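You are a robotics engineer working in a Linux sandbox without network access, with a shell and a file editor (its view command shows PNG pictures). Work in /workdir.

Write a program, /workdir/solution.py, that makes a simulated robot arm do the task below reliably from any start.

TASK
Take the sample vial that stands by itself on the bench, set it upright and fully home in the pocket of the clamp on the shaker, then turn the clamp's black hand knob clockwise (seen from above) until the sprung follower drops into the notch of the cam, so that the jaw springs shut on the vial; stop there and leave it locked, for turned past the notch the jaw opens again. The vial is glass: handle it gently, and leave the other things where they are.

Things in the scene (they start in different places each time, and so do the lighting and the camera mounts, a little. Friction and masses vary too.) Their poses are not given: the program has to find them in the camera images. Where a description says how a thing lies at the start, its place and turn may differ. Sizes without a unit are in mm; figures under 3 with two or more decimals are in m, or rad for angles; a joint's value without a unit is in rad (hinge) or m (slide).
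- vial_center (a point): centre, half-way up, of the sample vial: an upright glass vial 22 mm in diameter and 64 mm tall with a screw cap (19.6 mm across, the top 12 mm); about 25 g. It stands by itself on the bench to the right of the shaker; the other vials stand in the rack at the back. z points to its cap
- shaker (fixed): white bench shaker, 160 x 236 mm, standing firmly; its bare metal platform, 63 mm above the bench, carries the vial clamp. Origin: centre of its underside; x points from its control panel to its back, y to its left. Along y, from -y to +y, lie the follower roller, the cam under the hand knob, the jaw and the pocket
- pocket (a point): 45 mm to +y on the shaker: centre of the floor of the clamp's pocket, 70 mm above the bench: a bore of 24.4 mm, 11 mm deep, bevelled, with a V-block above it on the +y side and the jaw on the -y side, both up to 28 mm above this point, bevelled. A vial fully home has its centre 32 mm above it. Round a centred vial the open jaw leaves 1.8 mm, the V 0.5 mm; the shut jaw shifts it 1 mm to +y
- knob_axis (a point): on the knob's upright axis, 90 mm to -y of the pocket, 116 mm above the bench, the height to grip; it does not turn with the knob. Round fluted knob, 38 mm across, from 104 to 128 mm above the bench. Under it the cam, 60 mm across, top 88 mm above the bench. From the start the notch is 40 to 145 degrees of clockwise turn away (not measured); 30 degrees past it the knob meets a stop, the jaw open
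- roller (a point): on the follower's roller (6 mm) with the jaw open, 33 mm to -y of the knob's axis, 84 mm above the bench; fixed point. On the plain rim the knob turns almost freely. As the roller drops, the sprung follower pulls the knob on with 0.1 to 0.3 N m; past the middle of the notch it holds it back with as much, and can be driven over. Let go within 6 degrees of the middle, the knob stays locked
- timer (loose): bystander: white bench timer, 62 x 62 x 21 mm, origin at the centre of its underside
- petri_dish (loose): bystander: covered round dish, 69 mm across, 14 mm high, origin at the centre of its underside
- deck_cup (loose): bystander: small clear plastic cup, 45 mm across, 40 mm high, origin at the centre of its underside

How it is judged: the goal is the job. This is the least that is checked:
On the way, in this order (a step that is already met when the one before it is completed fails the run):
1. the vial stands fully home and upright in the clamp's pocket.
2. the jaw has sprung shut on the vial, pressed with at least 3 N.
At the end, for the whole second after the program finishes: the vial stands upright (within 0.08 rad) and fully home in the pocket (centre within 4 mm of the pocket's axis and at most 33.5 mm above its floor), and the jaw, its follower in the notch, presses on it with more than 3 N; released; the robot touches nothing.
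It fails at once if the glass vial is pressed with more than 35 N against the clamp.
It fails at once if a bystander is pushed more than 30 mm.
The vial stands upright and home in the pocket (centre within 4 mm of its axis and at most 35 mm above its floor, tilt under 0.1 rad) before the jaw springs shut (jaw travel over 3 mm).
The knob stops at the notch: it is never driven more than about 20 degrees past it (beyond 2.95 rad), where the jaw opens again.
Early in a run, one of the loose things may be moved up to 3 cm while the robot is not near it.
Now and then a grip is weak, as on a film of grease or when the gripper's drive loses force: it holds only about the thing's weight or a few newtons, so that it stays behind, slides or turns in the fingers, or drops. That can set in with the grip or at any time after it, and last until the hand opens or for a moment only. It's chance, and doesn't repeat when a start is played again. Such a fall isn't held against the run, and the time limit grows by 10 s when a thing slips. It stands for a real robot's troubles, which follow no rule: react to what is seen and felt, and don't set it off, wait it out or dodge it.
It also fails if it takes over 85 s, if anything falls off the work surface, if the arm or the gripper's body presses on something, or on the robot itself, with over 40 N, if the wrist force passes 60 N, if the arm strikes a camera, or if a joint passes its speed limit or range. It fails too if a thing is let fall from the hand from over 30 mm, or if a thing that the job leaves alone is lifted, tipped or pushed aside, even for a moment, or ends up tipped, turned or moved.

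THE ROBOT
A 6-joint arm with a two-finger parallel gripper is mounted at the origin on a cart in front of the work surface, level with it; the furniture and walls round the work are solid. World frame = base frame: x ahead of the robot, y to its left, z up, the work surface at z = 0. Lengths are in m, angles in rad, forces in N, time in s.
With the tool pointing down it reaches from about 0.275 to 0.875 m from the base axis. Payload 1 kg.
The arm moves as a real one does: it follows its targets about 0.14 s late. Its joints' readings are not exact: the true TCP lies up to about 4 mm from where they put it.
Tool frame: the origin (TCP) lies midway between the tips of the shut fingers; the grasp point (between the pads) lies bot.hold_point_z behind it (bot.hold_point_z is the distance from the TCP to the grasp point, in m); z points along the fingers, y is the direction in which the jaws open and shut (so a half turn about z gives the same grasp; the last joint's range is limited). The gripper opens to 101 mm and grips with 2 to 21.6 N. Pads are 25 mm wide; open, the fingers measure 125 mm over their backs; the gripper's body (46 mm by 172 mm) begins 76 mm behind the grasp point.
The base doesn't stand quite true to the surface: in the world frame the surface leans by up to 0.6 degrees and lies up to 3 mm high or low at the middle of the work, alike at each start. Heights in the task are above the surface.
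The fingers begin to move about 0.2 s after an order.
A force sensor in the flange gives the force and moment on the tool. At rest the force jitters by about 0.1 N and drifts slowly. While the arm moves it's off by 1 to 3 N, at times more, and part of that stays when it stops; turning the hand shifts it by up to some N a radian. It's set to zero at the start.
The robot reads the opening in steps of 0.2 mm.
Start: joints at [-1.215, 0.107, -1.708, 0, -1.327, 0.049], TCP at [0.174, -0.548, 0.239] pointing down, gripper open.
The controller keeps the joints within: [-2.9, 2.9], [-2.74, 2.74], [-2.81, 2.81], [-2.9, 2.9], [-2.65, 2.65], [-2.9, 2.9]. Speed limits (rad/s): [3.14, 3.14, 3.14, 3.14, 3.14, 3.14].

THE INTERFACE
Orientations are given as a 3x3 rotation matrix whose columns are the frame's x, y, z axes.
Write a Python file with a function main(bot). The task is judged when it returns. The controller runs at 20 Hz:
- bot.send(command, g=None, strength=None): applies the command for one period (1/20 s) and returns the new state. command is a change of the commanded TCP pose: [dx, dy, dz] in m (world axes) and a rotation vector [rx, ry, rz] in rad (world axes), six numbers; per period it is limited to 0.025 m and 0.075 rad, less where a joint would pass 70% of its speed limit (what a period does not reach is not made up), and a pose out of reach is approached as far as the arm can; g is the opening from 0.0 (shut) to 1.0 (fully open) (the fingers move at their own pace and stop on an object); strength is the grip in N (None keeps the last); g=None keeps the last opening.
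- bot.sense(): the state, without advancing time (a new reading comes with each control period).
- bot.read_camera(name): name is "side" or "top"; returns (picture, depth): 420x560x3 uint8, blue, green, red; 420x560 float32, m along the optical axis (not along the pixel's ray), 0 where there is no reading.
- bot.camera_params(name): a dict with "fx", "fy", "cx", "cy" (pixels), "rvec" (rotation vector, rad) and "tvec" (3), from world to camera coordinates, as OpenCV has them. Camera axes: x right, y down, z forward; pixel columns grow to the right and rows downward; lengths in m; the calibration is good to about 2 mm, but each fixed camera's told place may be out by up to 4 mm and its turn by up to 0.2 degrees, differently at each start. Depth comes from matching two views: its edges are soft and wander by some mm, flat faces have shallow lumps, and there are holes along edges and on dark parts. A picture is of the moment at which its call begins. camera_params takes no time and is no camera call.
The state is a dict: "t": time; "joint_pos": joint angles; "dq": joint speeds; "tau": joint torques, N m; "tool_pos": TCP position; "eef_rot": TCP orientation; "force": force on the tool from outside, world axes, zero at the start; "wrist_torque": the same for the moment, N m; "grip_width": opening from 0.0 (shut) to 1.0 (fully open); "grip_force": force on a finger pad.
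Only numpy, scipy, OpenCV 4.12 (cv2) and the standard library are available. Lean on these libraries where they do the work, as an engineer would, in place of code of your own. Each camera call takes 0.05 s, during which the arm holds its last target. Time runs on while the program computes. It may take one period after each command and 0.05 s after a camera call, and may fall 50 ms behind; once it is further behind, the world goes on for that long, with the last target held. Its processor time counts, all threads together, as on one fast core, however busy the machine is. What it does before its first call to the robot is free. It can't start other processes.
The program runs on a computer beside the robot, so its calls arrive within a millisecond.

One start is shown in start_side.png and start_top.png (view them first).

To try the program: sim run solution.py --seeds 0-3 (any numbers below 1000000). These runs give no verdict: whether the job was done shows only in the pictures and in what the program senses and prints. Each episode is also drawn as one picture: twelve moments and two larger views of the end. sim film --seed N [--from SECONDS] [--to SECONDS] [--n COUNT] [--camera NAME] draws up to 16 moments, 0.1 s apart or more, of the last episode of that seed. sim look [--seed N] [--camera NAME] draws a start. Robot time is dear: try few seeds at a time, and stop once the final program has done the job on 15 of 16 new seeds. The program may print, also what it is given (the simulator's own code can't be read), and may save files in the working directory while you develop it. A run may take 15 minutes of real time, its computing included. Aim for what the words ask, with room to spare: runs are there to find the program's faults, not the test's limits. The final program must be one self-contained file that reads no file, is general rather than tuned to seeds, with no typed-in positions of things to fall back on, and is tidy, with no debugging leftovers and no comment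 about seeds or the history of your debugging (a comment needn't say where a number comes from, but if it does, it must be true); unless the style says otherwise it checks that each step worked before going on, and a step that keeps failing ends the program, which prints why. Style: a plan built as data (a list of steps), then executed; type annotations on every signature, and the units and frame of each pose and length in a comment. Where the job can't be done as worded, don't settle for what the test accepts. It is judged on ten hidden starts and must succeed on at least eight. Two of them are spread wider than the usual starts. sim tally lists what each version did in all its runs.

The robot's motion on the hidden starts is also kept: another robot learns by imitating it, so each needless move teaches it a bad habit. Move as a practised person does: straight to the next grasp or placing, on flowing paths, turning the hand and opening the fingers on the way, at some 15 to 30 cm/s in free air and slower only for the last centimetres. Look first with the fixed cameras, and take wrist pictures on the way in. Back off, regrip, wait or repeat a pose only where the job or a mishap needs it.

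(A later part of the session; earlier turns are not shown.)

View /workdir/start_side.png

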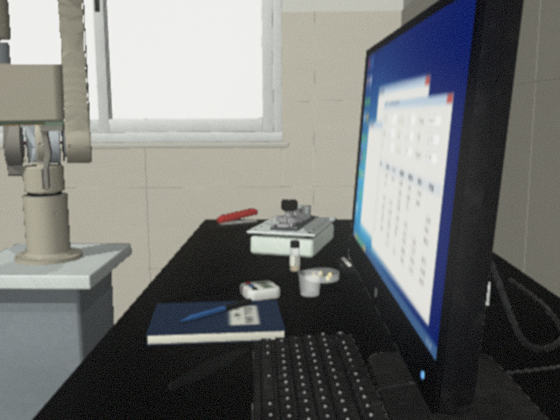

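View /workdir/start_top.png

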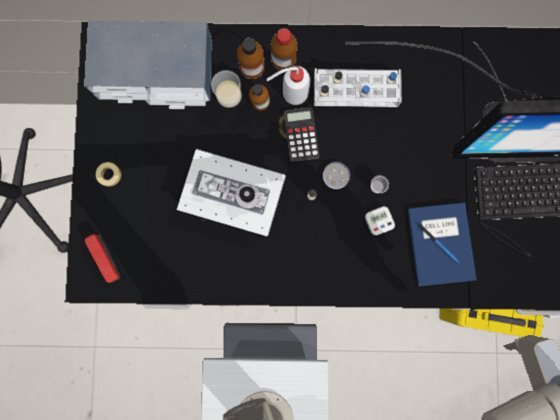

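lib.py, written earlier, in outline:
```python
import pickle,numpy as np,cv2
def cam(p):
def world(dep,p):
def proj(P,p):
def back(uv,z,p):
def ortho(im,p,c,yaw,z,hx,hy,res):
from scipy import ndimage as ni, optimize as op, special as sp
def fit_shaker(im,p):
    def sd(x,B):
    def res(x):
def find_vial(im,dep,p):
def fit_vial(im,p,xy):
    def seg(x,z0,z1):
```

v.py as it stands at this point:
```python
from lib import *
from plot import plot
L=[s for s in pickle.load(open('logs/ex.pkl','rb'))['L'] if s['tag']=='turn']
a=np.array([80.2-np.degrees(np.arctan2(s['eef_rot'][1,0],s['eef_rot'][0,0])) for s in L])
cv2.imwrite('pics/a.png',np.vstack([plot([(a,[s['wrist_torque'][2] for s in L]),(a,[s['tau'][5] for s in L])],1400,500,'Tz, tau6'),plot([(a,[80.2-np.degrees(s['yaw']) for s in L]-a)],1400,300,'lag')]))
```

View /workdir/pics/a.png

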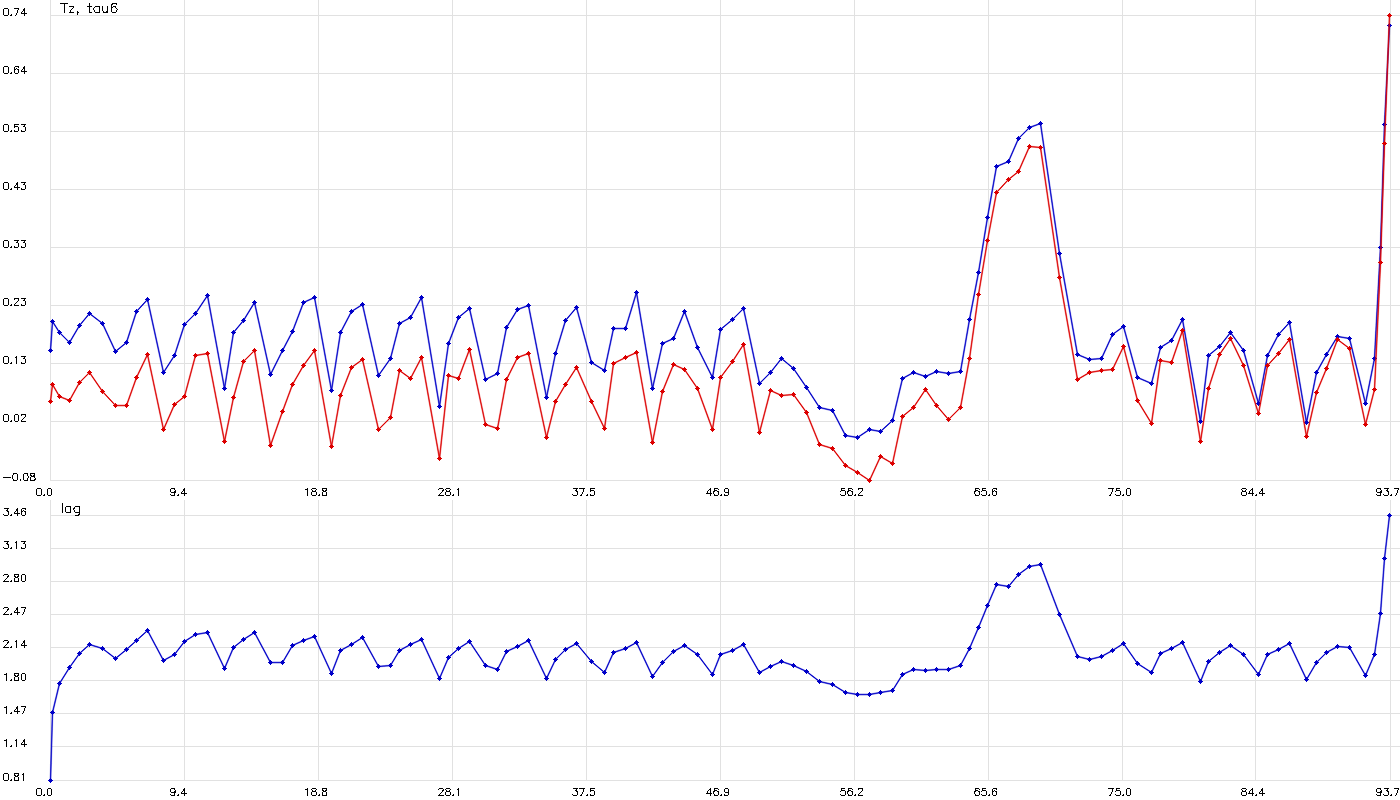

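```bash
cd /workdir; cat > v.py <<'E'
from lib import *
np.set_printoptions(suppress=True,precision=3,linewidth=160)
d=pickle.load(open('logs/ex.pkl','rb'));L=d['L']
for s in sorted(L,key=lambda s:-abs(s['dq']).max())[:4]:print(s['t'],s['tag'],s['dq'])
for tag in('toknob','carry','h','ins'):
    A=np.array([[s['tau'][5],*s['wrist_torque'],*s['force']] for s in L if s['tag']==tag]);print(tag,A.mean(0),np.diff(A,axis=0).std(0)/1.41)
print([(round(s['t'],2),round(s['grip_width']*101,1),round(s['grip_force'],1)) for s in L if s['tag'] in('close','open')])
def dark(im,p,c,w,h,sx,sz):
    r=.0005;m=.004
    X,Z=np.meshgrid(np.arange(-(w/2+m+sx),w/2+m+sx+1e-6,r),np.arange(h/2+m+sz,-(h/2+m+sz)-1e-6,-r))
    uv=proj(np.stack([c[0]+X,c[1]+0*X,c[2]+Z],-1),p).astype(np.float32)
    P=cv2.remap(im.mean(2).astype(np.float32),uv[...,0],uv[...,1],cv2.INTER_LINEAR)
    n=int(round(sx/r));k=int(round(sz/r))
    T=-(sp.ndtr((w/2-abs(X))/.002)*sp.ndtr((h/2-abs(Z))/.002))[k:-k,n:-n].astype(np.float32)
    S=cv2.matchTemplate(P,T,cv2.TM_CCOEFF_NORMED);_,mx,_,(u,v)=cv2.minMaxLoc(S)
    return (u-n)*r*1e3,(k-v)*r*1e3,round(mx,2)
sh=d['sh'];e=np.array([-np.sin(sh[2]),np.cos(sh[2])]);pk=sh[:2]+.045*e;kn=sh[:2]-.045*e
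for n in('start','above','lift','over','in','end'):print(n,'knob',dark(d['F'][n][1][0],d['ps'],np.r_[kn,.116],.038,.028,.015,.015))
for n in('lift','over','in'):print(n,'cap',dark(d['F'][n][1][0],d['ps'],d['F'][n][2]['tool_pos']+[0,0,.02],.0196,.015,.015,.015))
for n in('in','end'):print(n,'cap vs pocket',dark(d['F'][n][1][0],d['ps'],np.r_[pk,.128],.0196,.015,.015,.015))
for k in range(8):
    c=pickle.load(open(f'data/c{k}.pkl','rb'));sh=fit_shaker(c['top'][0][0],c['top_p'])[0];e=np.array([-np.sin(sh[2]),np.cos(sh[2])]);kn=sh[:2]-.045*e
    print(k,[dark(a[0],c['side_p'],np.r_[kn,.116],.038,.028,.018,.018) for a in c['side'][:3]])
E
python3 v.py
```

```text
19.7 toknob [-0.064 -0.057 -0.061  0.     0.006 -1.543]
19.65 toknob [-0.063 -0.059 -0.061  0.001  0.005 -1.542]
19.75 toknob [-0.063 -0.057 -0.061 -0.001  0.003 -1.54 ]
19.6 toknob [-0.062 -0.058 -0.062 -0.     0.004 -1.539]
toknob [-0.031 -0.133  0.129  0.053 -4.151 -4.009 -0.484] [0.013 0.011 0.01  0.01  0.482 0.535 0.521]
carry [ 0.026 -0.034 -0.067 -0.005  1.852 -1.042 -0.397] [0.013 0.012 0.014 0.006 0.655 0.624 0.692]
h [ 0.169 -0.279  0.453  0.185 -3.142 -3.893  2.465] [0.075 0.04  0.162 0.068 0.809 1.337 1.178]
ins [ 0.018 -0.064  0.029 -0.001  1.423 -0.763  0.282] [0.015 0.01  0.021 0.009 0.217 0.233 0.275]
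[(6.1, 50.4, 0.0), (6.15, 50.4, 0.0), (6.2, 50.4, 0.0), (6.25, 50.4, 0.0), (6.3, 47.5, 0.0), (6.35, 41.6, 0.0), (6.4, 35.0, 0.0), (6.45, 27.9, 0.0), (6.5, 20.8, 7.5), (6.55, 20.3, 14.7), (6.6, 20.3, 14.7), (6.65, 20.3, 14.7), (6.7, 20.3, 14.7), (6.75, 20.3, 14.7), (6.8, 20.3, 14.7), (6.85, 20.3, 14.7), (6.9, 20.3, 14.7), (6.95, 20.3, 14.7), (7.0, 20.3, 14.7), (7.05, 20.3, 14.7), (7.1, 20.3, 14.7), (7.15, 20.3, 14.7), (7.2, 20.3, 14.7), (7.25, 20.3, 14.7), (16.5, 20.5, 14.9), (16.55, 20.5, 14.9), (16.6, 20.5, 14.9), (16.65, 20.5, 14.9), (16.7, 23.7, 0.7), (16.75, 29.4, 0.0), (16.8, 36.0, 0.0), (16.85, 43.1, 0.0), (16.9, 49.9, 0.0), (16.95, 53.6, 0.0), (17.0, 54.8, 0.0), (17.05, 55.3, 0.0), (17.1, 55.5, 0.0), (17.15, 55.5, 0.0), (17.2, 55.5, 0.0), (17.25, 55.5, 0.0), (23.9, 65.6, 0.0), (23.95, 65.6, 0.0), (24.0, 65.6, 0.0), (24.05, 65.6, 0.0), (24.1, 62.6, 0.0), (24.15, 56.8, 0.0), (24.2, 50.1, 0.0), (24.25, 43.1, 2.8), (24.3, 38.4, 21.0), (24.35, 38.4, 21.0), (24.4, 38.4, 21.0), (24.45, 38.4, 21.0), (24.5, 38.4, 21.0), (24.55, 38.4, 21.0), (24.6, 38.4, 21.0), (24.65, 38.4, 21.0), (24.7, 38.4, 21.0), (24.75, 38.4, 21.0), (24.8, 38.4, 21.0), (24.85, 38.4, 21.0), (24.9, 38.4, 21.0), (24.95, 38.4, 21.0), (25.0, 38.4, 21.0), (25.05, 38.4, 21.0), (31.55, 38.4, 21.0), (31.6, 38.4, 21.0), (31.65, 38.4, 21.0), (31.7, 38.4, 21.0), (31.75, 41.6, 0.8), (31.8, 47.2, 0.4), (31.85, 54.1, 0.0), (31.9, 60.7, 0.0), (31.95, 63.8, 0.0), (32.0, 65.1, 0.0), (32.05, 65.3, 0.0), (32.1, 65.6, 0.0), (32.15, 65.6, 0.0), (32.2, 65.6, 0.0), (32.25, 65.6, 0.0), (32.3, 65.6, 0.0)]
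start knob (-3.0, -4.0, 0.95)
above knob (-3.0, -3.5, 0.79)
lift knob (-3.0, -4.0, 0.94)
over knob (-2.5, -4.0, 0.95)
in knob (-2.5, -4.0, 0.94)
end knob (-2.5, -4.0, 0.94)
lift cap (3.5, -5.5, 0.88)
over cap (2.0, -3.5, 0.89)
in cap (1.0, -4.0, 0.89)
in cap vs pocket (1.0, -3.5, 0.89)
end cap vs pocket (-2.5, -3.0, 0.97)
0 [(-3.0, -4.0, 0.95), (-3.0, -4.0, 0.95), (-3.0, -4.0, 0.95)]
1 [(3.0, -8.0, 0.93), (2.5, -8.0, 0.92), (3.0, -7.5, 0.92)]
2 [(6.500000000000001, -6.0, 0.95), (6.500000000000001, -6.0, 0.95), (6.500000000000001, -6.0, 0.95)]
3 [(-5.0, -2.0, 0.94), (-5.0, -2.0, 0.94), (-5.0, -2.0, 0.95)]
4 [(1.5, -3.5, 0.93), (1.5, -3.5, 0.94), (1.5, -3.5, 0.93)]
5 [(-3.5, -0.5, 0.92), (-3.5, -1.0, 0.92), (-3.5, -0.5, 0.92)]
6 [(3.0, -3.0, 0.93), (3.0, -3.0, 0.93), (3.0, -3.0, 0.93)]
7 [(-5.0, -4.0, 0.92), (-5.0, -4.500000000000001, 0.91), (-5.0, -4.0, 0.92)]
```

```bash
cd /workdir; cat > solution.py <<'E'
"""Seat the lone sample vial in the shaker's clamp and lock it with the hand knob.

Units are m, rad, N, N m and s. Frames: "world" is the robot's base frame (z up, bench at
z = 0); "shaker" has its origin under the shaker's centre, y from the knob to the pocket.

The top camera locates the shaker and the vial. The side camera compares the vial's black cap
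with the black knob, which shows the hand's error and whether the vial is home. The last
millimetres of the insertion, and the notch, are found by feel.
"""
from __future__ import annotations

from dataclasses import dataclass
from typing import Any, Callable

import cv2
import numpy as np
from scipy import ndimage, optimize, special
from scipy.spatial.transform import Rotation

Array = np.ndarray

# The things: sizes in m, heights in m above the bench.
VIAL_RADIUS, VIAL_HEIGHT = 0.011, 0.064
CAP_RADIUS, CAP_HEIGHT = 0.0098, 0.012
CAP_CENTRE = VIAL_HEIGHT - CAP_HEIGHT / 2       # m above the vial's base
PLATFORM_HALF = np.array([0.080, 0.118])        # m, shaker x and y
PLATFORM_Z = 0.063
POCKET = np.array([0.0, 0.045, 0.070])          # m, shaker frame: centre of the pocket's floor
POCKET_AIM = POCKET - [0.0, 0.0006, 0.0]        # m, shaker frame: midway between jaw and V
BLOCK_HEIGHT = 0.028                            # m, jaw and V-block above the pocket's floor
KNOB = np.array([0.0, -0.045, 0.116])           # m, shaker frame: where to grip
KNOB_RADIUS, KNOB_HEIGHT = 0.019, 0.024

# The robot.
PERIOD = 0.05                                   # s
START_TCP = np.array([0.174, -0.548, 0.239])    # m, world: the commanded TCP at the start
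START_YAW = -1.264                              # rad, world: heading of the tool's x axis there
REACH = (0.275, 0.875)                          # m from the base axis
FULL_OPENING = 0.101                            # m
FLANGE_TO_VIAL_BASE = 0.25                      # m, lever of a sideways push on the held vial
UP = np.array([0.0, 0.0, 1.0])                  # world

# The motion.
WORK_YAW = np.pi / 2    # rad, world: the side camera sees between the jaws, and the last
                        # joint has the knob's whole turn ahead of it
SPEED, ACCELERATION = 0.28, 0.7                 # m/s, m/s^2 in free air
TURN_RATE = 1.4                                 # rad/s in free air
GRASP_HEIGHT = 0.037                            # m, TCP above the vial's base: clears the jaw
CARRY_Z = 0.185                                 # m, world: TCP height where the vial clears the knob
HOP_Z = 0.155                                   # m, world: TCP height that clears the seated vial
VIAL_OPENING, KNOB_OPENING = 0.048, 0.064       # m
VIAL_GRIP, KNOB_GRIP = 15.0, 21.0               # N
BUMP_FORCE = 10.0                               # N upward: the hand has met something
SEAT_FORCE = 3.0                                # N upward: the vial rests on something
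HOME_TOLERANCE = 0.004                          # m; the bore's rim is 11 mm above its floor
SEARCH = [(0, 0), (0, -0.003), (0, 0.003), (0.003, 0), (-0.003, 0),
          (0, -0.006), (0, 0.006)]              # m, world x and y: aims tried round the pocket
KNOB_RATE, CREEP_RATE = 0.65, 0.17              # rad/s on the plain rim, and in the notch
KNOB_SWEEP = np.radians(165)                    # rad, more than the notch can be away
PULL_TORQUE, HOLD_TORQUE = 0.07, 0.15           # N m below, and above, the rim's drag
FLANK_TO_MIDDLE = np.radians(3.0)               # rad, from where the hold-back is first felt
MAX_TRIES = 4


class StepFailed(Exception):
    """A step's check was not met; the message says why."""


# ---------------------------------------------------------------- seeing

class View:
    """One picture of a fixed camera, with its geometry."""

    def __init__(self, bot: Any, name: str) -> None:
        picture, self.depth = bot.read_camera(name)
        self.grey = cv2.cvtColor(picture, cv2.COLOR_BGR2GRAY)
        params = bot.camera_params(name)
        self.focal = np.array([params["fx"], params["fy"]])         # pixels
        self.centre = np.array([params["cx"], params["cy"]])        # pixels
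        self.rotation = cv2.Rodrigues(np.asarray(params["rvec"], float))[0]  # world to camera
        self.origin = -self.rotation.T @ np.ravel(params["tvec"])   # m, world

    def project(self, points: Array) -> Array:
        """Pixels (column, row) of points (m, world)."""
        local = (points - self.origin) @ self.rotation.T
        return local[..., :2] / local[..., 2:] * self.focal + self.centre

    def rays(self, pixels: Array) -> Array:
        """Ray directions (world) through pixels, of unit length along the optical axis."""
        return (pixels - self.centre) / self.focal @ self.rotation[:2] + self.rotation[2]

    def on_plane(self, pixels: Array, z: float) -> Array:
        """Where the pixels' rays cross height z (m): x and y (m, world)."""
        rays = self.rays(pixels)
        return self.origin[:2] + rays[..., :2] * (z - self.origin[2]) / rays[..., 2:]

    def sample(self, points: Array) -> Array:
        """Grey levels at points (m, world)."""
        columns, rows = np.moveaxis(self.project(points), -1, 0)
        return ndimage.map_coordinates(self.grey, [rows, columns], np.float32, order=1)

    def window(self, point: Array, radius: int) -> tuple[Array, Array]:
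        """Pixels, and their grey levels, in a square (pixels) round a point (m, world)."""
        steps = np.arange(-radius, radius + 1)
        pixels = np.stack(np.meshgrid(steps, steps), -1).reshape(-1, 2)
        pixels = np.clip(pixels + self.project(point).round().astype(int),
                         0, np.array(self.grey.shape[::-1]) - 1)
        return pixels, self.grey[pixels[:, 1], pixels[:, 0]].astype(float)

    def heights(self, pixels: Array) -> Array:
        """Heights (m, world) at whole pixels, from depth; holes are left out."""
        depth = self.depth[pixels[:, 1], pixels[:, 0]]
        return (self.origin[2] + depth * self.rays(pixels)[:, 2])[depth > 0]


@dataclass(frozen=True)
class Shaker:
    """The shaker's pose."""
    centre: Array   # m, world x and y
    yaw: float      # rad, world: heading of its x axis

    def to_world(self, point: Array) -> Array:
        """A point (m, shaker frame) in the world frame (m)."""
        return Rotation.from_euler("z", self.yaw).apply(point) + np.append(self.centre, 0.0)

    def to_local(self, xy: Array) -> Array:
        """Points (m, world x and y) in the shaker frame (m, x and y)."""
        cos, sin = np.cos(self.yaw), np.sin(self.yaw)
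        return (xy - self.centre) @ np.array([[cos, -sin], [sin, cos]])


def inside(margin: Array) -> Array:
    """Share of a blurred pixel that a shape covers, by its distance (m) inside the edge."""
    return special.ndtr(margin / 0.0016)


def shade(layers: list[Array], grey: Array) -> tuple[Array, Array]:
    """Best grey levels of some layers over an even background (last), and the residuals."""
    design = np.column_stack([*layers, np.ones(len(grey))])
    levels = np.linalg.lstsq(design, grey, rcond=None)[0]
    return levels, design @ levels - grey


def in_reach(xy: Array) -> bool:
    """Whether a place (m, world x and y) lies ahead of the robot and within its reach."""
    return xy[0] > 0 and REACH[0] < np.hypot(*xy) < REACH[1]


def fit_platform(view: View, guess: Shaker) -> Shaker:
    """Refine the shaker's pose on the edges of its bright platform."""
    def margin(x: Array, xy: Array) -> Array:
        """Distance (m) inside the rectangle x: centre (m, world), yaw (rad), half sizes (m)."""
        return (x[3:] - abs(Shaker(x[:2], x[2]).to_local(xy))).min(axis=1)

    pixels, grey = view.window(np.append(guess.centre, PLATFORM_Z), 66)
    xy = view.on_plane(pixels, PLATFORM_Z)
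    pose = np.r_[guess.centre, guess.yaw, PLATFORM_HALF]
    band = abs(margin(pose, xy)) < 0.007
    xy, grey = xy[band], grey[band]
    pose = optimize.least_squares(lambda x: shade([inside(margin(x, xy))], grey)[1], pose,
                                  x_scale=0.001, loss="soft_l1", f_scale=10, max_nfev=8).x
    # The housing can show past the edges that face the camera, never past the far ones.
    shaker = Shaker(pose[:2], pose[2])
    excess = np.maximum(pose[3:] - PLATFORM_HALF - 0.0007, 0)
    shift = -np.sign(shaker.to_local(view.origin[:2])) * excess
    return Shaker(shaker.to_world(np.append(shift, 0.0))[:2], shaker.yaw)


def find_shaker(view: View) -> Shaker | None:
    """The bright raised rectangle of the platform's size; its black knob marks -y."""
    bright = cv2.threshold(view.grey, 0, 1, cv2.THRESH_OTSU)[1]
    bright = cv2.morphologyEx(bright, cv2.MORPH_OPEN, np.ones((5, 5), np.uint8))
    found = []
    for contour in cv2.findContours(bright, cv2.RETR_LIST, cv2.CHAIN_APPROX_NONE)[0]:
        outline = view.on_plane(contour[:, 0], PLATFORM_Z).astype(np.float32)
        centre, size, degrees = cv2.minAreaRect(outline)
        misfit = abs(np.sort(size) - 2 * PLATFORM_HALF).max()
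        if misfit < 0.025 and in_reach(np.array(centre)):
            heights = view.heights(view.window(np.append(centre, PLATFORM_Z), 25)[0])
            if abs(np.median(heights) - PLATFORM_Z) < 0.025:
                yaw = np.radians(degrees - (90 if size[0] > size[1] else 0))
                found.append((misfit, Shaker(np.array(centre), yaw)))
    if not found:
        return None
    shaker = fit_platform(view, min(found, key=lambda item: item[0])[1])
    return min((shaker, Shaker(shaker.centre, shaker.yaw + np.pi)),
               key=lambda turned: np.median(view.window(turned.to_world(KNOB), 5)[1]))


def fit_standing_vial(view: View, guess: Array) -> tuple[Array, float]:
    """Axis (m, world x and y) of a standing vial near a guess, and the misfit (0 to 1)."""
    def gap(xy: Array, pixels: Array, low: float, high: float) -> Array:
        """Level distance (m) of the rays from the axis xy, between two heights (m)."""
        start = view.on_plane(pixels, low) - xy
        run = view.on_plane(pixels, high) - xy - start
        along = np.clip(-(start * run).sum(1) / ((run * run).sum(1) + 1e-12), 0, 1)
        return np.linalg.norm(start + along[:, None] * run, axis=1)

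    def layers(xy: Array, pixels: Array) -> list[Array]:
        """Cap, glass and contents of a vial at xy (m, world)."""
        shoulder = VIAL_HEIGHT - CAP_HEIGHT
        cap = inside(CAP_RADIUS - gap(xy, pixels, shoulder, VIAL_HEIGHT))
        return [cap, *(inside(VIAL_RADIUS - gap(xy, pixels, 0.0, top)) * (1 - cap)
                       for top in (shoulder, VIAL_HEIGHT / 2))]

    pixels, grey = view.window(np.append(guess, VIAL_HEIGHT / 2), 11)
    close = gap(guess, pixels, 0.0, VIAL_HEIGHT) < VIAL_RADIUS + 0.007
    pixels, grey = pixels[close], grey[close]
    fit = optimize.least_squares(lambda xy: shade(layers(xy, pixels), grey)[1], guess,
                                 x_scale=0.001, max_nfev=8)
    return fit.x, fit.fun.std() / (grey.std() + 1e-6)


def off_bench(view: View) -> Array:
    """Mask (0 or 1) of the pixels that are clearly brighter than the black bench near them."""
    bench = cv2.blur(cv2.erode(cv2.medianBlur(view.grey, 15), np.ones((9, 9), np.uint8)), (9, 9))
    return (view.grey > 1.35 * bench + 5).astype(np.float32)


def find_standing_vial(view: View, allowed: Callable[[Array], bool]) -> Array | None:
    """Axis (m, world x and y) of a small, tall, lone thing that looks like the vial."""
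    radius = np.hypot(*np.mgrid[-10:11, -10:11])    # pixels, of about 2.5 mm
    disc, ring = radius < 3.6, (radius > 7.5) & (radius < 10)
    lone = cv2.filter2D(off_bench(view), -1, disc / disc.sum() - ring / ring.sum())
    labels, count = ndimage.label(lone > 0.55)
    found = []
    for row, column in ndimage.center_of_mass(lone, labels, range(1, count + 1)):
        guess = view.on_plane(np.array([column, row]), VIAL_HEIGHT / 2)
        if not (in_reach(guess) and allowed(guess)):
            continue
        heights = view.heights(view.window(np.append(guess, VIAL_HEIGHT / 2), 5)[0])
        if len(heights) > 30 and not 0.025 < np.percentile(heights, 95) < 0.08:
            continue
        axis, misfit = fit_standing_vial(view, guess)
        if misfit < 0.45:
            found.append((misfit, axis))
    return min(found, key=lambda item: item[0])[1] if found else None


def find_black_part(view: View, guess: Array, radius: float, height: float,
                    span: tuple[float, float]) -> Array | None:
    """Offset (m, world x and z; y is 0) of a black upright cylinder from a guess of its
    centre (m, world), searched in the side view within span (m, either way in x and z)."""
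    step, border = 0.0005, 0.004
    ray = guess - view.origin
    half = np.array([radius, height / 2 + radius * abs(ray[2] / ray[1]) * np.pi / 4])
    inner = np.round((half + border) / step).astype(int)
    slack = np.round(np.array(span) / step).astype(int)
    x, z = np.meshgrid(*(np.arange(-n, n + 1) * step for n in inner + slack))
    patch = view.sample(guess + np.stack([x, 0 * x, z], -1))
    template = -(inside(half[0] - abs(x)) * inside(half[1] - abs(z))).astype(np.float32)
    scores = cv2.matchTemplate(patch, template[slack[1]:-slack[1], slack[0]:-slack[0]],
                               cv2.TM_CCOEFF_NORMED)
    _, best, _, place = cv2.minMaxLoc(scores)
    dx, dz = (np.array(place) - slack) * step
    return np.array([dx, 0.0, dz]) if best > 0.6 else None


# ---------------------------------------------------------------- moving

def pointing_down(yaw: float) -> Rotation:
    """Tool orientation (world): fingers down, x axis heading yaw (rad)."""
    return Rotation.from_euler("xz", [np.pi, yaw])


def at_height(point: Array, z: float) -> Array:
    """The point (m, world) straight above or below another, at height z (m)."""
    return np.array([point[0], point[1], z])


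def dead_band(vector: Array, width: float) -> Array:
    """The vector shortened by width (in its own unit), down to nothing."""
    return vector * max(0.0, 1 - width / (np.linalg.norm(vector) + 1e-12))


def rounded_path(corners: list[Array], rounding: float) -> Array:
    """Close-set points (m, world) along a polyline, its corners cut by up to rounding (m)."""
    legs = np.diff(corners, axis=0)
    lengths = np.linalg.norm(legs, axis=1) + 1e-9
    share = np.full(len(legs), 0.5)     # an inner leg is shared by two corners
    share[[0, -1]] = 0.8
    cuts = legs * np.minimum(share, rounding / lengths)[:, None]
    u = np.linspace(0, 1, 20)[:, None]
    bends = [corner - (1 - u) ** 2 * before + u ** 2 * after
             for corner, before, after in zip(corners[1:-1], cuts, cuts[1:])]
    points = np.vstack([corners[0], *bends, corners[-1]])
    run = np.r_[0, np.cumsum(np.linalg.norm(np.diff(points, axis=0), axis=1))]
    even = np.linspace(0, run[-1], int(run[-1] / 0.002) + 5)
    return np.column_stack([np.interp(even, run, axis) for axis in points.T])


def schedule(points: Array, top_speed: float, end_speed: float) -> Array:
    """Times (s) at evenly set points (m): from rest, slower in bends, ending at end_speed."""
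    step = np.linalg.norm(points[1] - points[0]) + 1e-9
    bend = np.linalg.norm(np.diff(points, 2, axis=0), axis=1) / step ** 2
    squared = np.r_[0, np.minimum(top_speed ** 2, 2 * ACCELERATION / (bend + 1e-6)), end_speed ** 2]
    gain = 2 * ACCELERATION * step * np.arange(len(points))
    squared = np.minimum.accumulate(squared - gain) + gain
    squared = np.minimum.accumulate((squared + gain)[::-1])[::-1] - gain
    speed = np.sqrt(np.maximum(squared, 0))
    return np.r_[0, np.cumsum(2 * step / (speed[1:] + speed[:-1]))]


class Arm:
    """Keeps the commanded pose and moves it smoothly."""

    def __init__(self, bot: Any) -> None:
        self.bot = bot
        self.state = bot.sense()
        self.target = START_TCP.copy()              # m, world: commanded TCP
        self.attitude = pointing_down(START_YAW)    # world: commanded orientation
        self.shift = np.zeros(3)                    # m, world: correction of the path under way
        self.opening, self.strength = FULL_OPENING, VIAL_GRIP   # m, N

    @property
    def position(self) -> Array:
        """Measured TCP (m, world)."""
        return np.array(self.state["tool_pos"])

    @property
    def width(self) -> float:
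        """Measured opening (m)."""
        return self.state["grip_width"] * FULL_OPENING

    def send(self, target: Array, attitude: Rotation | None = None) -> None:
        """Command a TCP (m, world) and orientation (world) for one period, within its limits."""
        move = target - self.target
        move = move - dead_band(move, 0.024)
        turn = np.zeros(3) if attitude is None else (attitude * self.attitude.inv()).as_rotvec()
        turn = turn - dead_band(turn, 0.074)
        self.state = self.bot.send(np.r_[move, turn], self.opening / FULL_OPENING, self.strength)
        self.target = self.target + move
        self.attitude = Rotation.from_rotvec(turn) * self.attitude

    def hold(self, seconds: float) -> None:
        """Keep the pose for a time (s)."""
        for _ in range(round(seconds / PERIOD)):
            self.send(self.target)

    def travel(self, corners: list[Array], attitude: Rotation | None = None,
               watch: Callable[[], None] | None = None, end_speed: float = 0.0,
               rounding: float = 0.08, turning: tuple[float, float] = (0.0, 0.85)) -> None:
        """Flow past corners (m, world) to the last, turning to attitude (world) during a share
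        of the time. watch runs every period; it may raise, or bend the path by setting shift."""
        points = rounded_path([self.target, *corners], rounding)
        times = schedule(points, SPEED, end_speed)
        first = self.attitude
        turn = np.zeros(3) if attitude is None else (attitude * first.inv()).as_rotvec()
        turn_time = 1.15 * np.linalg.norm(turn) / TURN_RATE / (turning[1] - turning[0])
        duration = max(times[-1], turn_time, PERIOD)
        ramp = np.linspace(0, 1, 50)
        turned = np.cumsum(np.minimum(np.minimum(ramp, 1 - ramp), 0.12))
        self.shift, shift, done = np.zeros(3), np.zeros(3), 0.0
        while done < 1 or np.linalg.norm(self.shift - shift) > 1e-4:
            done = min(done + PERIOD / duration, 1.0)
            wanted = self.shift - shift
            shift = shift + wanted - dead_band(wanted, 0.1 * PERIOD)
            point = np.array([np.interp(done * times[-1], times, axis) for axis in points.T])
            share = np.interp(done, np.linspace(*turning, 50), turned / turned[-1])
            self.send(point + shift, Rotation.from_rotvec(share * turn) * first)
            if watch:
                watch()

    def yield_sideways(self) -> Array:
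        """The target (m, world), eased towards where a gripped fixture holds the hand."""
        offset = dead_band((self.position - self.target)[:2], 0.0006)
        return self.target + 0.3 * np.append(offset, 0.0)

    def grip(self, strength: float, fixed: bool = False) -> None:
        """Shut the fingers (N) until they stop, giving way to a fixed thing."""
        self.opening, self.strength = 0.0, strength
        first = self.width
        for _ in range(30):
            before = self.width
            touching = fixed and self.state["grip_force"] > 1
            self.send(self.yield_sideways() if touching else self.target)
            if first - self.width > 0.003 and abs(before - self.width) < 0.0007:
                return

    def release(self, opening: float) -> None:
        """Open the fingers to opening (m); returns once they are clear of what they held."""
        clear = min(self.width + 0.006, opening - 0.002)
        self.opening = opening
        for _ in range(30):
            if self.width > clear:
                return
            self.send(self.target)
        raise StepFailed("the fingers do not open")

    def check_bump(self) -> None:
        """Back off and fail if the hand has come down on something."""
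        if self.state["force"][2] > BUMP_FORCE:
            self.send(self.position + 0.003 * UP)
            raise StepFailed("the hand came down on something")


# ---------------------------------------------------------------- the steps

class Job:
    """What is known about the scene, and the steps that act on it."""

    def __init__(self, bot: Any) -> None:
        self.bot, self.arm = bot, Arm(bot)
        self.shaker: Shaker | None = None
        self.vial: Array | None = None      # m, world: centre of the standing vial's base
        self.side_error = np.zeros(3)       # m, world: side camera's reading minus top camera's
        self.cap_in_hand = np.zeros(3)      # m, world: the held cap's centre minus the TCP

    def see_cap(self, guess: Array, span: tuple[float, float]) -> Array | None:
        """The cap's centre (m, world; y as guessed) within span (m, x and z) of a guess."""
        offset = find_black_part(View(self.bot, "side"), guess + self.side_error,
                                 CAP_RADIUS, CAP_HEIGHT, span)
        return None if offset is None else guess + offset

    def vial_is_home(self) -> bool:
        """Whether the side camera shows the cap where a seated vial has it."""
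        home = self.shaker.to_world(POCKET) + CAP_CENTRE * UP
        cap = self.see_cap(home + 0.008 * UP, (0.008, 0.014))
        return cap is not None and abs(cap - home).max() <= HOME_TOLERANCE

    def check_held(self) -> None:
        """Fail unless the fingers are a vial's width apart."""
        if not 0.015 < self.arm.width < 0.027:
            raise StepFailed(f"the vial is not in the fingers ({self.arm.width * 1000:.0f} mm apart)")

    def survey(self) -> None:
        """Find the shaker and the vial from above, and tie the side camera to the knob."""
        top = View(self.bot, "top")
        self.shaker = find_shaker(top)
        if self.shaker is None:
            raise StepFailed("the shaker is not to be seen")
        axis = find_standing_vial(top, lambda xy: xy[1] < self.shaker.centre[1])
        if axis is None:
            raise StepFailed("no vial stands by itself to the right of the shaker")
        self.vial = np.append(axis, 0.0)
        self.side_error = find_black_part(View(self.bot, "side"), self.shaker.to_world(KNOB),
                                          KNOB_RADIUS, KNOB_HEIGHT, (0.02, 0.02))
        if self.side_error is None:
            raise StepFailed("the side camera does not show the knob")

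    def grasp_vial(self) -> None:
        """Reach for the vial, looking again on the way in case it was moved, and grip it."""
        arm, grasp = self.arm, self.vial + GRASP_HEIGHT * UP
        look_at = [0.13] if np.linalg.norm((grasp - arm.target)[:2]) > 0.25 else []  # m to go

        def watch() -> None:
            arm.check_bump()
            if look_at and np.linalg.norm((grasp - arm.target)[:2]) < look_at[0]:
                look_at.pop()
                axis = find_standing_vial(View(self.bot, "top"),
                                          lambda xy: np.linalg.norm(xy - grasp[:2]) < 0.05)
                if axis is not None:
                    self.vial = np.append(axis, 0.0)
                    arm.shift = np.append(axis - grasp[:2], 0.0)

        arm.opening = VIAL_OPENING
        arm.travel([grasp + 0.085 * UP, grasp], pointing_down(WORK_YAW), watch, rounding=0.045)
        arm.grip(VIAL_GRIP)
        self.check_held()

    def hand_at_home(self) -> Array:
        """The TCP (m, world) at which the held vial is home in the pocket."""
        return self.shaker.to_world(POCKET_AIM) + CAP_CENTRE * UP - self.cap_in_hand

    def measure_hold(self) -> None:
        """See where the cap is in the hand; this takes in the arm's and the camera's errors."""
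        tcp = self.arm.position
        cap = self.see_cap(tcp + (CAP_CENTRE - GRASP_HEIGHT - 0.004) * UP, (0.014, 0.02))
        if cap is None:
            raise StepFailed("the side camera does not show the cap in the fingers")
        self.cap_in_hand = cap - tcp

    def carry_vial(self) -> None:
        """Lift the vial over the knob to just above the clamp, correcting the aim on the way."""
        arm = self.arm
        self.cap_in_hand = (CAP_CENTRE - GRASP_HEIGHT) * UP
        planned = self.hand_at_home()
        look_at = [0.04]    # m to go

        def watch() -> None:
            self.check_held()
            if look_at and np.linalg.norm((planned - arm.target)[:2]) < look_at[0]:
                look_at.pop()
                self.measure_hold()
                arm.shift = self.hand_at_home() - planned

        arm.travel([at_height(arm.target, CARRY_Z), at_height(planned, CARRY_Z),
                    planned + (BLOCK_HEIGHT + 0.006) * UP], watch=watch, end_speed=0.03)

    def lower_vial(self, home_z: float, free_force: float, free_torque: Array) -> bool:
        """Lower the TCP to home_z (m, world), letting the bevels steer it; False if it sticks.
        free_force (N, upward) and free_torque (N m, world) are the readings in free air."""
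        arm, stalled, lowest = self.arm, 0, np.inf
        while stalled < 12:
            self.check_held()
            left = arm.position[2] - home_z
            support = arm.state["force"][2] - free_force
            torque = arm.state["wrist_torque"] - free_torque
            push = np.array([-torque[1], torque[0], 0.0]) / FLANGE_TO_VIAL_BASE     # N, world
            if left < -HOME_TOLERANCE or (left < HOME_TOLERANCE and support > SEAT_FORCE):
                arm.send(at_height(arm.target, arm.position[2]))
                return True
            stalled += 1
            if left < lowest - 0.0005:
                stalled, lowest = 0, left
            sink = np.clip(3.5 * left, 0.01, 0.03) * np.clip(1.2 - support / 5, -1, 1)  # m/s
            slide = 0.003 * dead_band(push, 0.25 + 0.05 * max(support, 0))              # m/s
            arm.send(arm.target + PERIOD * (slide - sink * UP))
        return False

    def seat_vial(self) -> None:
        """Put the vial home in the pocket; if it sticks, lift it and aim a little aside."""
        arm = self.arm
        free_force, free_torque = 0.0, np.array(arm.state["wrist_torque"])
        for tried, aim in enumerate(SEARCH):
            if tried:
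                arm.travel([at_height(arm.target, self.hand_at_home()[2] + BLOCK_HEIGHT + 0.008)])
                arm.hold(0.15)
                self.check_held()
                self.measure_hold()
                arm.travel([self.hand_at_home() + np.append(aim, BLOCK_HEIGHT + 0.005)])
                free_torque = np.array(arm.state["wrist_torque"])
            if self.lower_vial(self.hand_at_home()[2], free_force, free_torque) and self.vial_is_home():
                return
        raise StepFailed("the vial does not go home in the pocket")

    def release_vial(self) -> None:
        """Let go of the vial and see that it stays home."""
        self.arm.release(KNOB_OPENING)
        if not self.vial_is_home():
            raise StepFailed("the vial is not home after letting go")

    def grasp_knob(self) -> None:
        """Hop over to the knob and grip it."""
        arm = self.arm
        grasp = self.shaker.to_world(KNOB) - [self.cap_in_hand[0], 0.0, self.bot.hold_point_z]
        arm.release(KNOB_OPENING) if arm.opening == 0 else None
        if np.linalg.norm((grasp - arm.target)[:2]) < KNOB_RADIUS:
            arm.travel([grasp], pointing_down(WORK_YAW), turning=(0.1, 1.0))
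        else:
            arm.travel([at_height(arm.target, HOP_Z), at_height(grasp, HOP_Z), grasp],
                       pointing_down(WORK_YAW), arm.check_bump, rounding=0.025)
        arm.grip(KNOB_GRIP, fixed=True)
        if abs(arm.width - 2 * KNOB_RADIUS) > 0.005:
            raise StepFailed(f"the knob is not in the fingers ({arm.width * 1000:.0f} mm apart)")

    def turn_knob(self) -> None:
        """Turn clockwise, creep once the follower pulls, and stop when it holds back."""
        arm, torques, angle, creep_until = self.arm, [], 0.0, 0.0
        while angle < KNOB_SWEEP:
            angle += PERIOD * (CREEP_RATE if angle < creep_until else KNOB_RATE)
            arm.send(arm.yield_sideways(), pointing_down(WORK_YAW - angle))
            torques.append(arm.state["tau"][5])     # N m, positive when the knob resists
            drag = np.mean(torques[4:-8][-30:]) if len(torques) > 16 else 0.08
            if torques[-1] > drag + HOLD_TORQUE:
                break
            if len(torques) > 8 and angle > creep_until and np.mean(torques[-3:]) < drag - PULL_TORQUE:
                creep_until = angle + np.radians(10)
        else:
            raise StepFailed("no notch was felt: the knob slips in the fingers")
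        lag = (Rotation.from_matrix(arm.state["eef_rot"]) * arm.attitude.inv()).as_rotvec()[2]
        for _ in range(5):
            arm.send(arm.yield_sideways(), pointing_down(WORK_YAW - angle + lag + FLANK_TO_MIDDLE))

    def withdraw(self) -> None:
        """Let go of the knob and rise clear."""
        arm = self.arm
        arm.release(KNOB_OPENING)
        arm.travel([at_height(arm.target, CARRY_Z)])


@dataclass(frozen=True)
class Step:
    """One step of the plan."""
    name: str
    action: Callable[[Job], None]
    retry_from: str     # the step at which to take up the plan again if this one fails


PLAN = [
    Step("survey", Job.survey, "survey"),
    Step("grasp vial", Job.grasp_vial, "survey"),
    Step("carry vial", Job.carry_vial, "survey"),
    Step("seat vial", Job.seat_vial, "survey"),
    Step("release vial", Job.release_vial, "survey"),
    Step("grasp knob", Job.grasp_knob, "grasp knob"),
    Step("turn knob", Job.turn_knob, "grasp knob"),
    Step("withdraw", Job.withdraw, "withdraw"),
]


def main(bot: Any) -> None:
    """Execute the plan; a step that keeps failing ends it."""
    job, names = Job(bot), [step.name for step in PLAN]
    failures, index = dict.fromkeys(names, 0), 0
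    while index < len(PLAN):
        step = PLAN[index]
        try:
            step.action(job)
            index += 1
        except StepFailed as failure:
            failures[step.name] += 1
            print(f"{job.arm.state['t']:.1f} s, {step.name}: {failure}")
            if failures[step.name] == MAX_TRIES:
                print(f"Giving up: '{step.name}' failed {MAX_TRIES} times.")
                return
            index = names.index(step.retry_from)
    print(f"Done at {job.arm.state['t']:.1f} s: the vial is home and the clamp is locked.")
E
cat > off.py <<'E'
import time,pickle,glob,numpy as np,cv2
import solution as S
np.set_printoptions(suppress=True,precision=4,linewidth=160)
class B:
    hold_point_z=.0115
    def __init__(s,d):s.d=d
    def read_camera(s,n):return s.d[n][0]
    def camera_params(s,n):return s.d[n+'_p']
    def sense(s):return s.d['s']
for k in range(8):
    b=B(pickle.load(open(f'data/c{k}.pkl','rb')));j=S.Job(b);t=time.process_time();j.survey();t1=time.process_time()
    v=S.View(b,'top');S.find_standing_vial(v,lambda xy:np.linalg.norm(xy-j.vial[:2])<.05);t2=time.process_time()
    print(k,j.shaker,j.vial,j.side_error,S.fit_standing_vial(v,j.vial[:2])[1].round(2),round(t1-t,3),round(t2-t1,3))
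E
OMP_NUM_THREADS=1 OPENBLAS_NUM_THREADS=1 python3 off.py
cat > harness.py <<'E'
import sys,pickle,os,glob;sys.path.insert(0,'/workdir')
import numpy as np, solution as S
class Stop(Exception):pass
class Log:
    def __init__(s,bot,fault):s.b=bot;s.hold_point_z=bot.hold_point_z;s.L=[];s.F=[];s.tag='';s.job=None;s.fault=fault;s.N=[];s.t0=0
    def sense(s):return s.b.sense()
    def camera_params(s,n):return s.b.camera_params(n)
    def read_camera(s,n):
        st=s.b.sense();r=s.b.read_camera(n);s.F.append((n,s.tag,st,r));return r
    def send(s,c,g=None,strength=None):
        if s.fault:c,g,strength=s.fault(s,c,g,strength)
        st=s.b.send(c,g,strength);a=s.job.arm
        R=(S.Rotation.from_rotvec(c[3:])*a.attitude).as_matrix()
        s.L.append(dict(st,tag=s.tag,cmd=a.target+c[:3],yaw=np.arctan2(R[1,0],R[0,0])));return st
def run(bot,fault=None,setup=None):
    b=Log(bot,fault);plan=list(S.PLAN)
    def wrap(st):
        def f(job):
            b.job=job;b.tag=st.name;b.t0=job.arm.state['t']
            if setup:setup(b,job)
            st.action(job);b.N.append(f"{st.name}@{job.arm.state['t']:.1f}")
        return __import__('dataclasses').replace(st,action=f)
    S.PLAN[:]=[wrap(s) for s in plan]
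    try:
        S.main(b)
        b.fault=None;b.tag='after';a=b.job.arm
        a.travel([S.at_height(a.target,.22),np.array([.36,-.25,.24])]);a.hold(.2);b.read_camera('top');b.read_camera('side')
    finally:
        S.PLAN[:]=plan;j=b.job
        k=len(glob.glob('/workdir/logs/r*.pkl'))
        print('log',k,' '.join(b.N),'cap',(j.cap_in_hand*1e3).round(1),'side',j.side_error*1e3)
        pickle.dump(dict(L=b.L,F=b.F,p=bot.camera_params('top'),ps=bot.camera_params('side'),sh=(j.shaker.centre,j.shaker.yaw),v=j.vial,cap=j.cap_in_hand,side=j.side_error),open(f'/workdir/logs/r{k}.pkl','wb'))
E
cat > dev.py <<'E'
import sys;sys.path.insert(0,'/workdir')
import harness
def main(bot):harness.run(bot)
E
```

```text
0 Shaker(centre=array([0.5774, 0.1222]), yaw=np.float64(-0.3411181800076824)) [ 0.5275 -0.2309  0.    ] [-0.003  0.    -0.004] 0.17 0.227 0.046
1 Shaker(centre=array([0.5909, 0.0985]), yaw=np.float64(-0.07329517671359793)) [ 0.5883 -0.0679  0.    ] [ 0.003  0.    -0.008] 0.18 0.242 0.06
2 Shaker(centre=array([0.5629, 0.2077]), yaw=np.float64(0.31285971350247604)) [ 0.5542 -0.1045  0.    ] [ 0.0065  0.     -0.006 ] 0.19 0.213 0.052
3 Shaker(centre=array([0.5516, 0.1267]), yaw=np.float64(-0.2864765562192192)) [ 0.493 -0.086  0.   ] [-0.005  0.    -0.002] 0.27 0.228 0.053
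4 Shaker(centre=array([0.5414, 0.205 ]), yaw=np.float64(-0.08621301213840438)) [ 0.5079 -0.1019  0.    ] [ 0.0015  0.     -0.0035] 0.24 0.153 0.043
5 Shaker(centre=array([0.5334, 0.1703]), yaw=np.float64(-0.19293616368191305)) [ 0.4296 -0.1036  0.    ] [-0.0035  0.     -0.0005] 0.3 0.185 0.055
6 Shaker(centre=array([0.565 , 0.1792]), yaw=np.float64(-0.2731211557382614)) [ 0.5422 -0.1788  0.    ] [ 0.003  0.    -0.003] 0.27 0.177 0.051
7 Shaker(centre=array([0.5747, 0.1977]), yaw=np.float64(-0.19062624746202078)) [ 0.5418 -0.109   0.    ] [-0.005  0.    -0.004] 0.25 0.262 0.053
```

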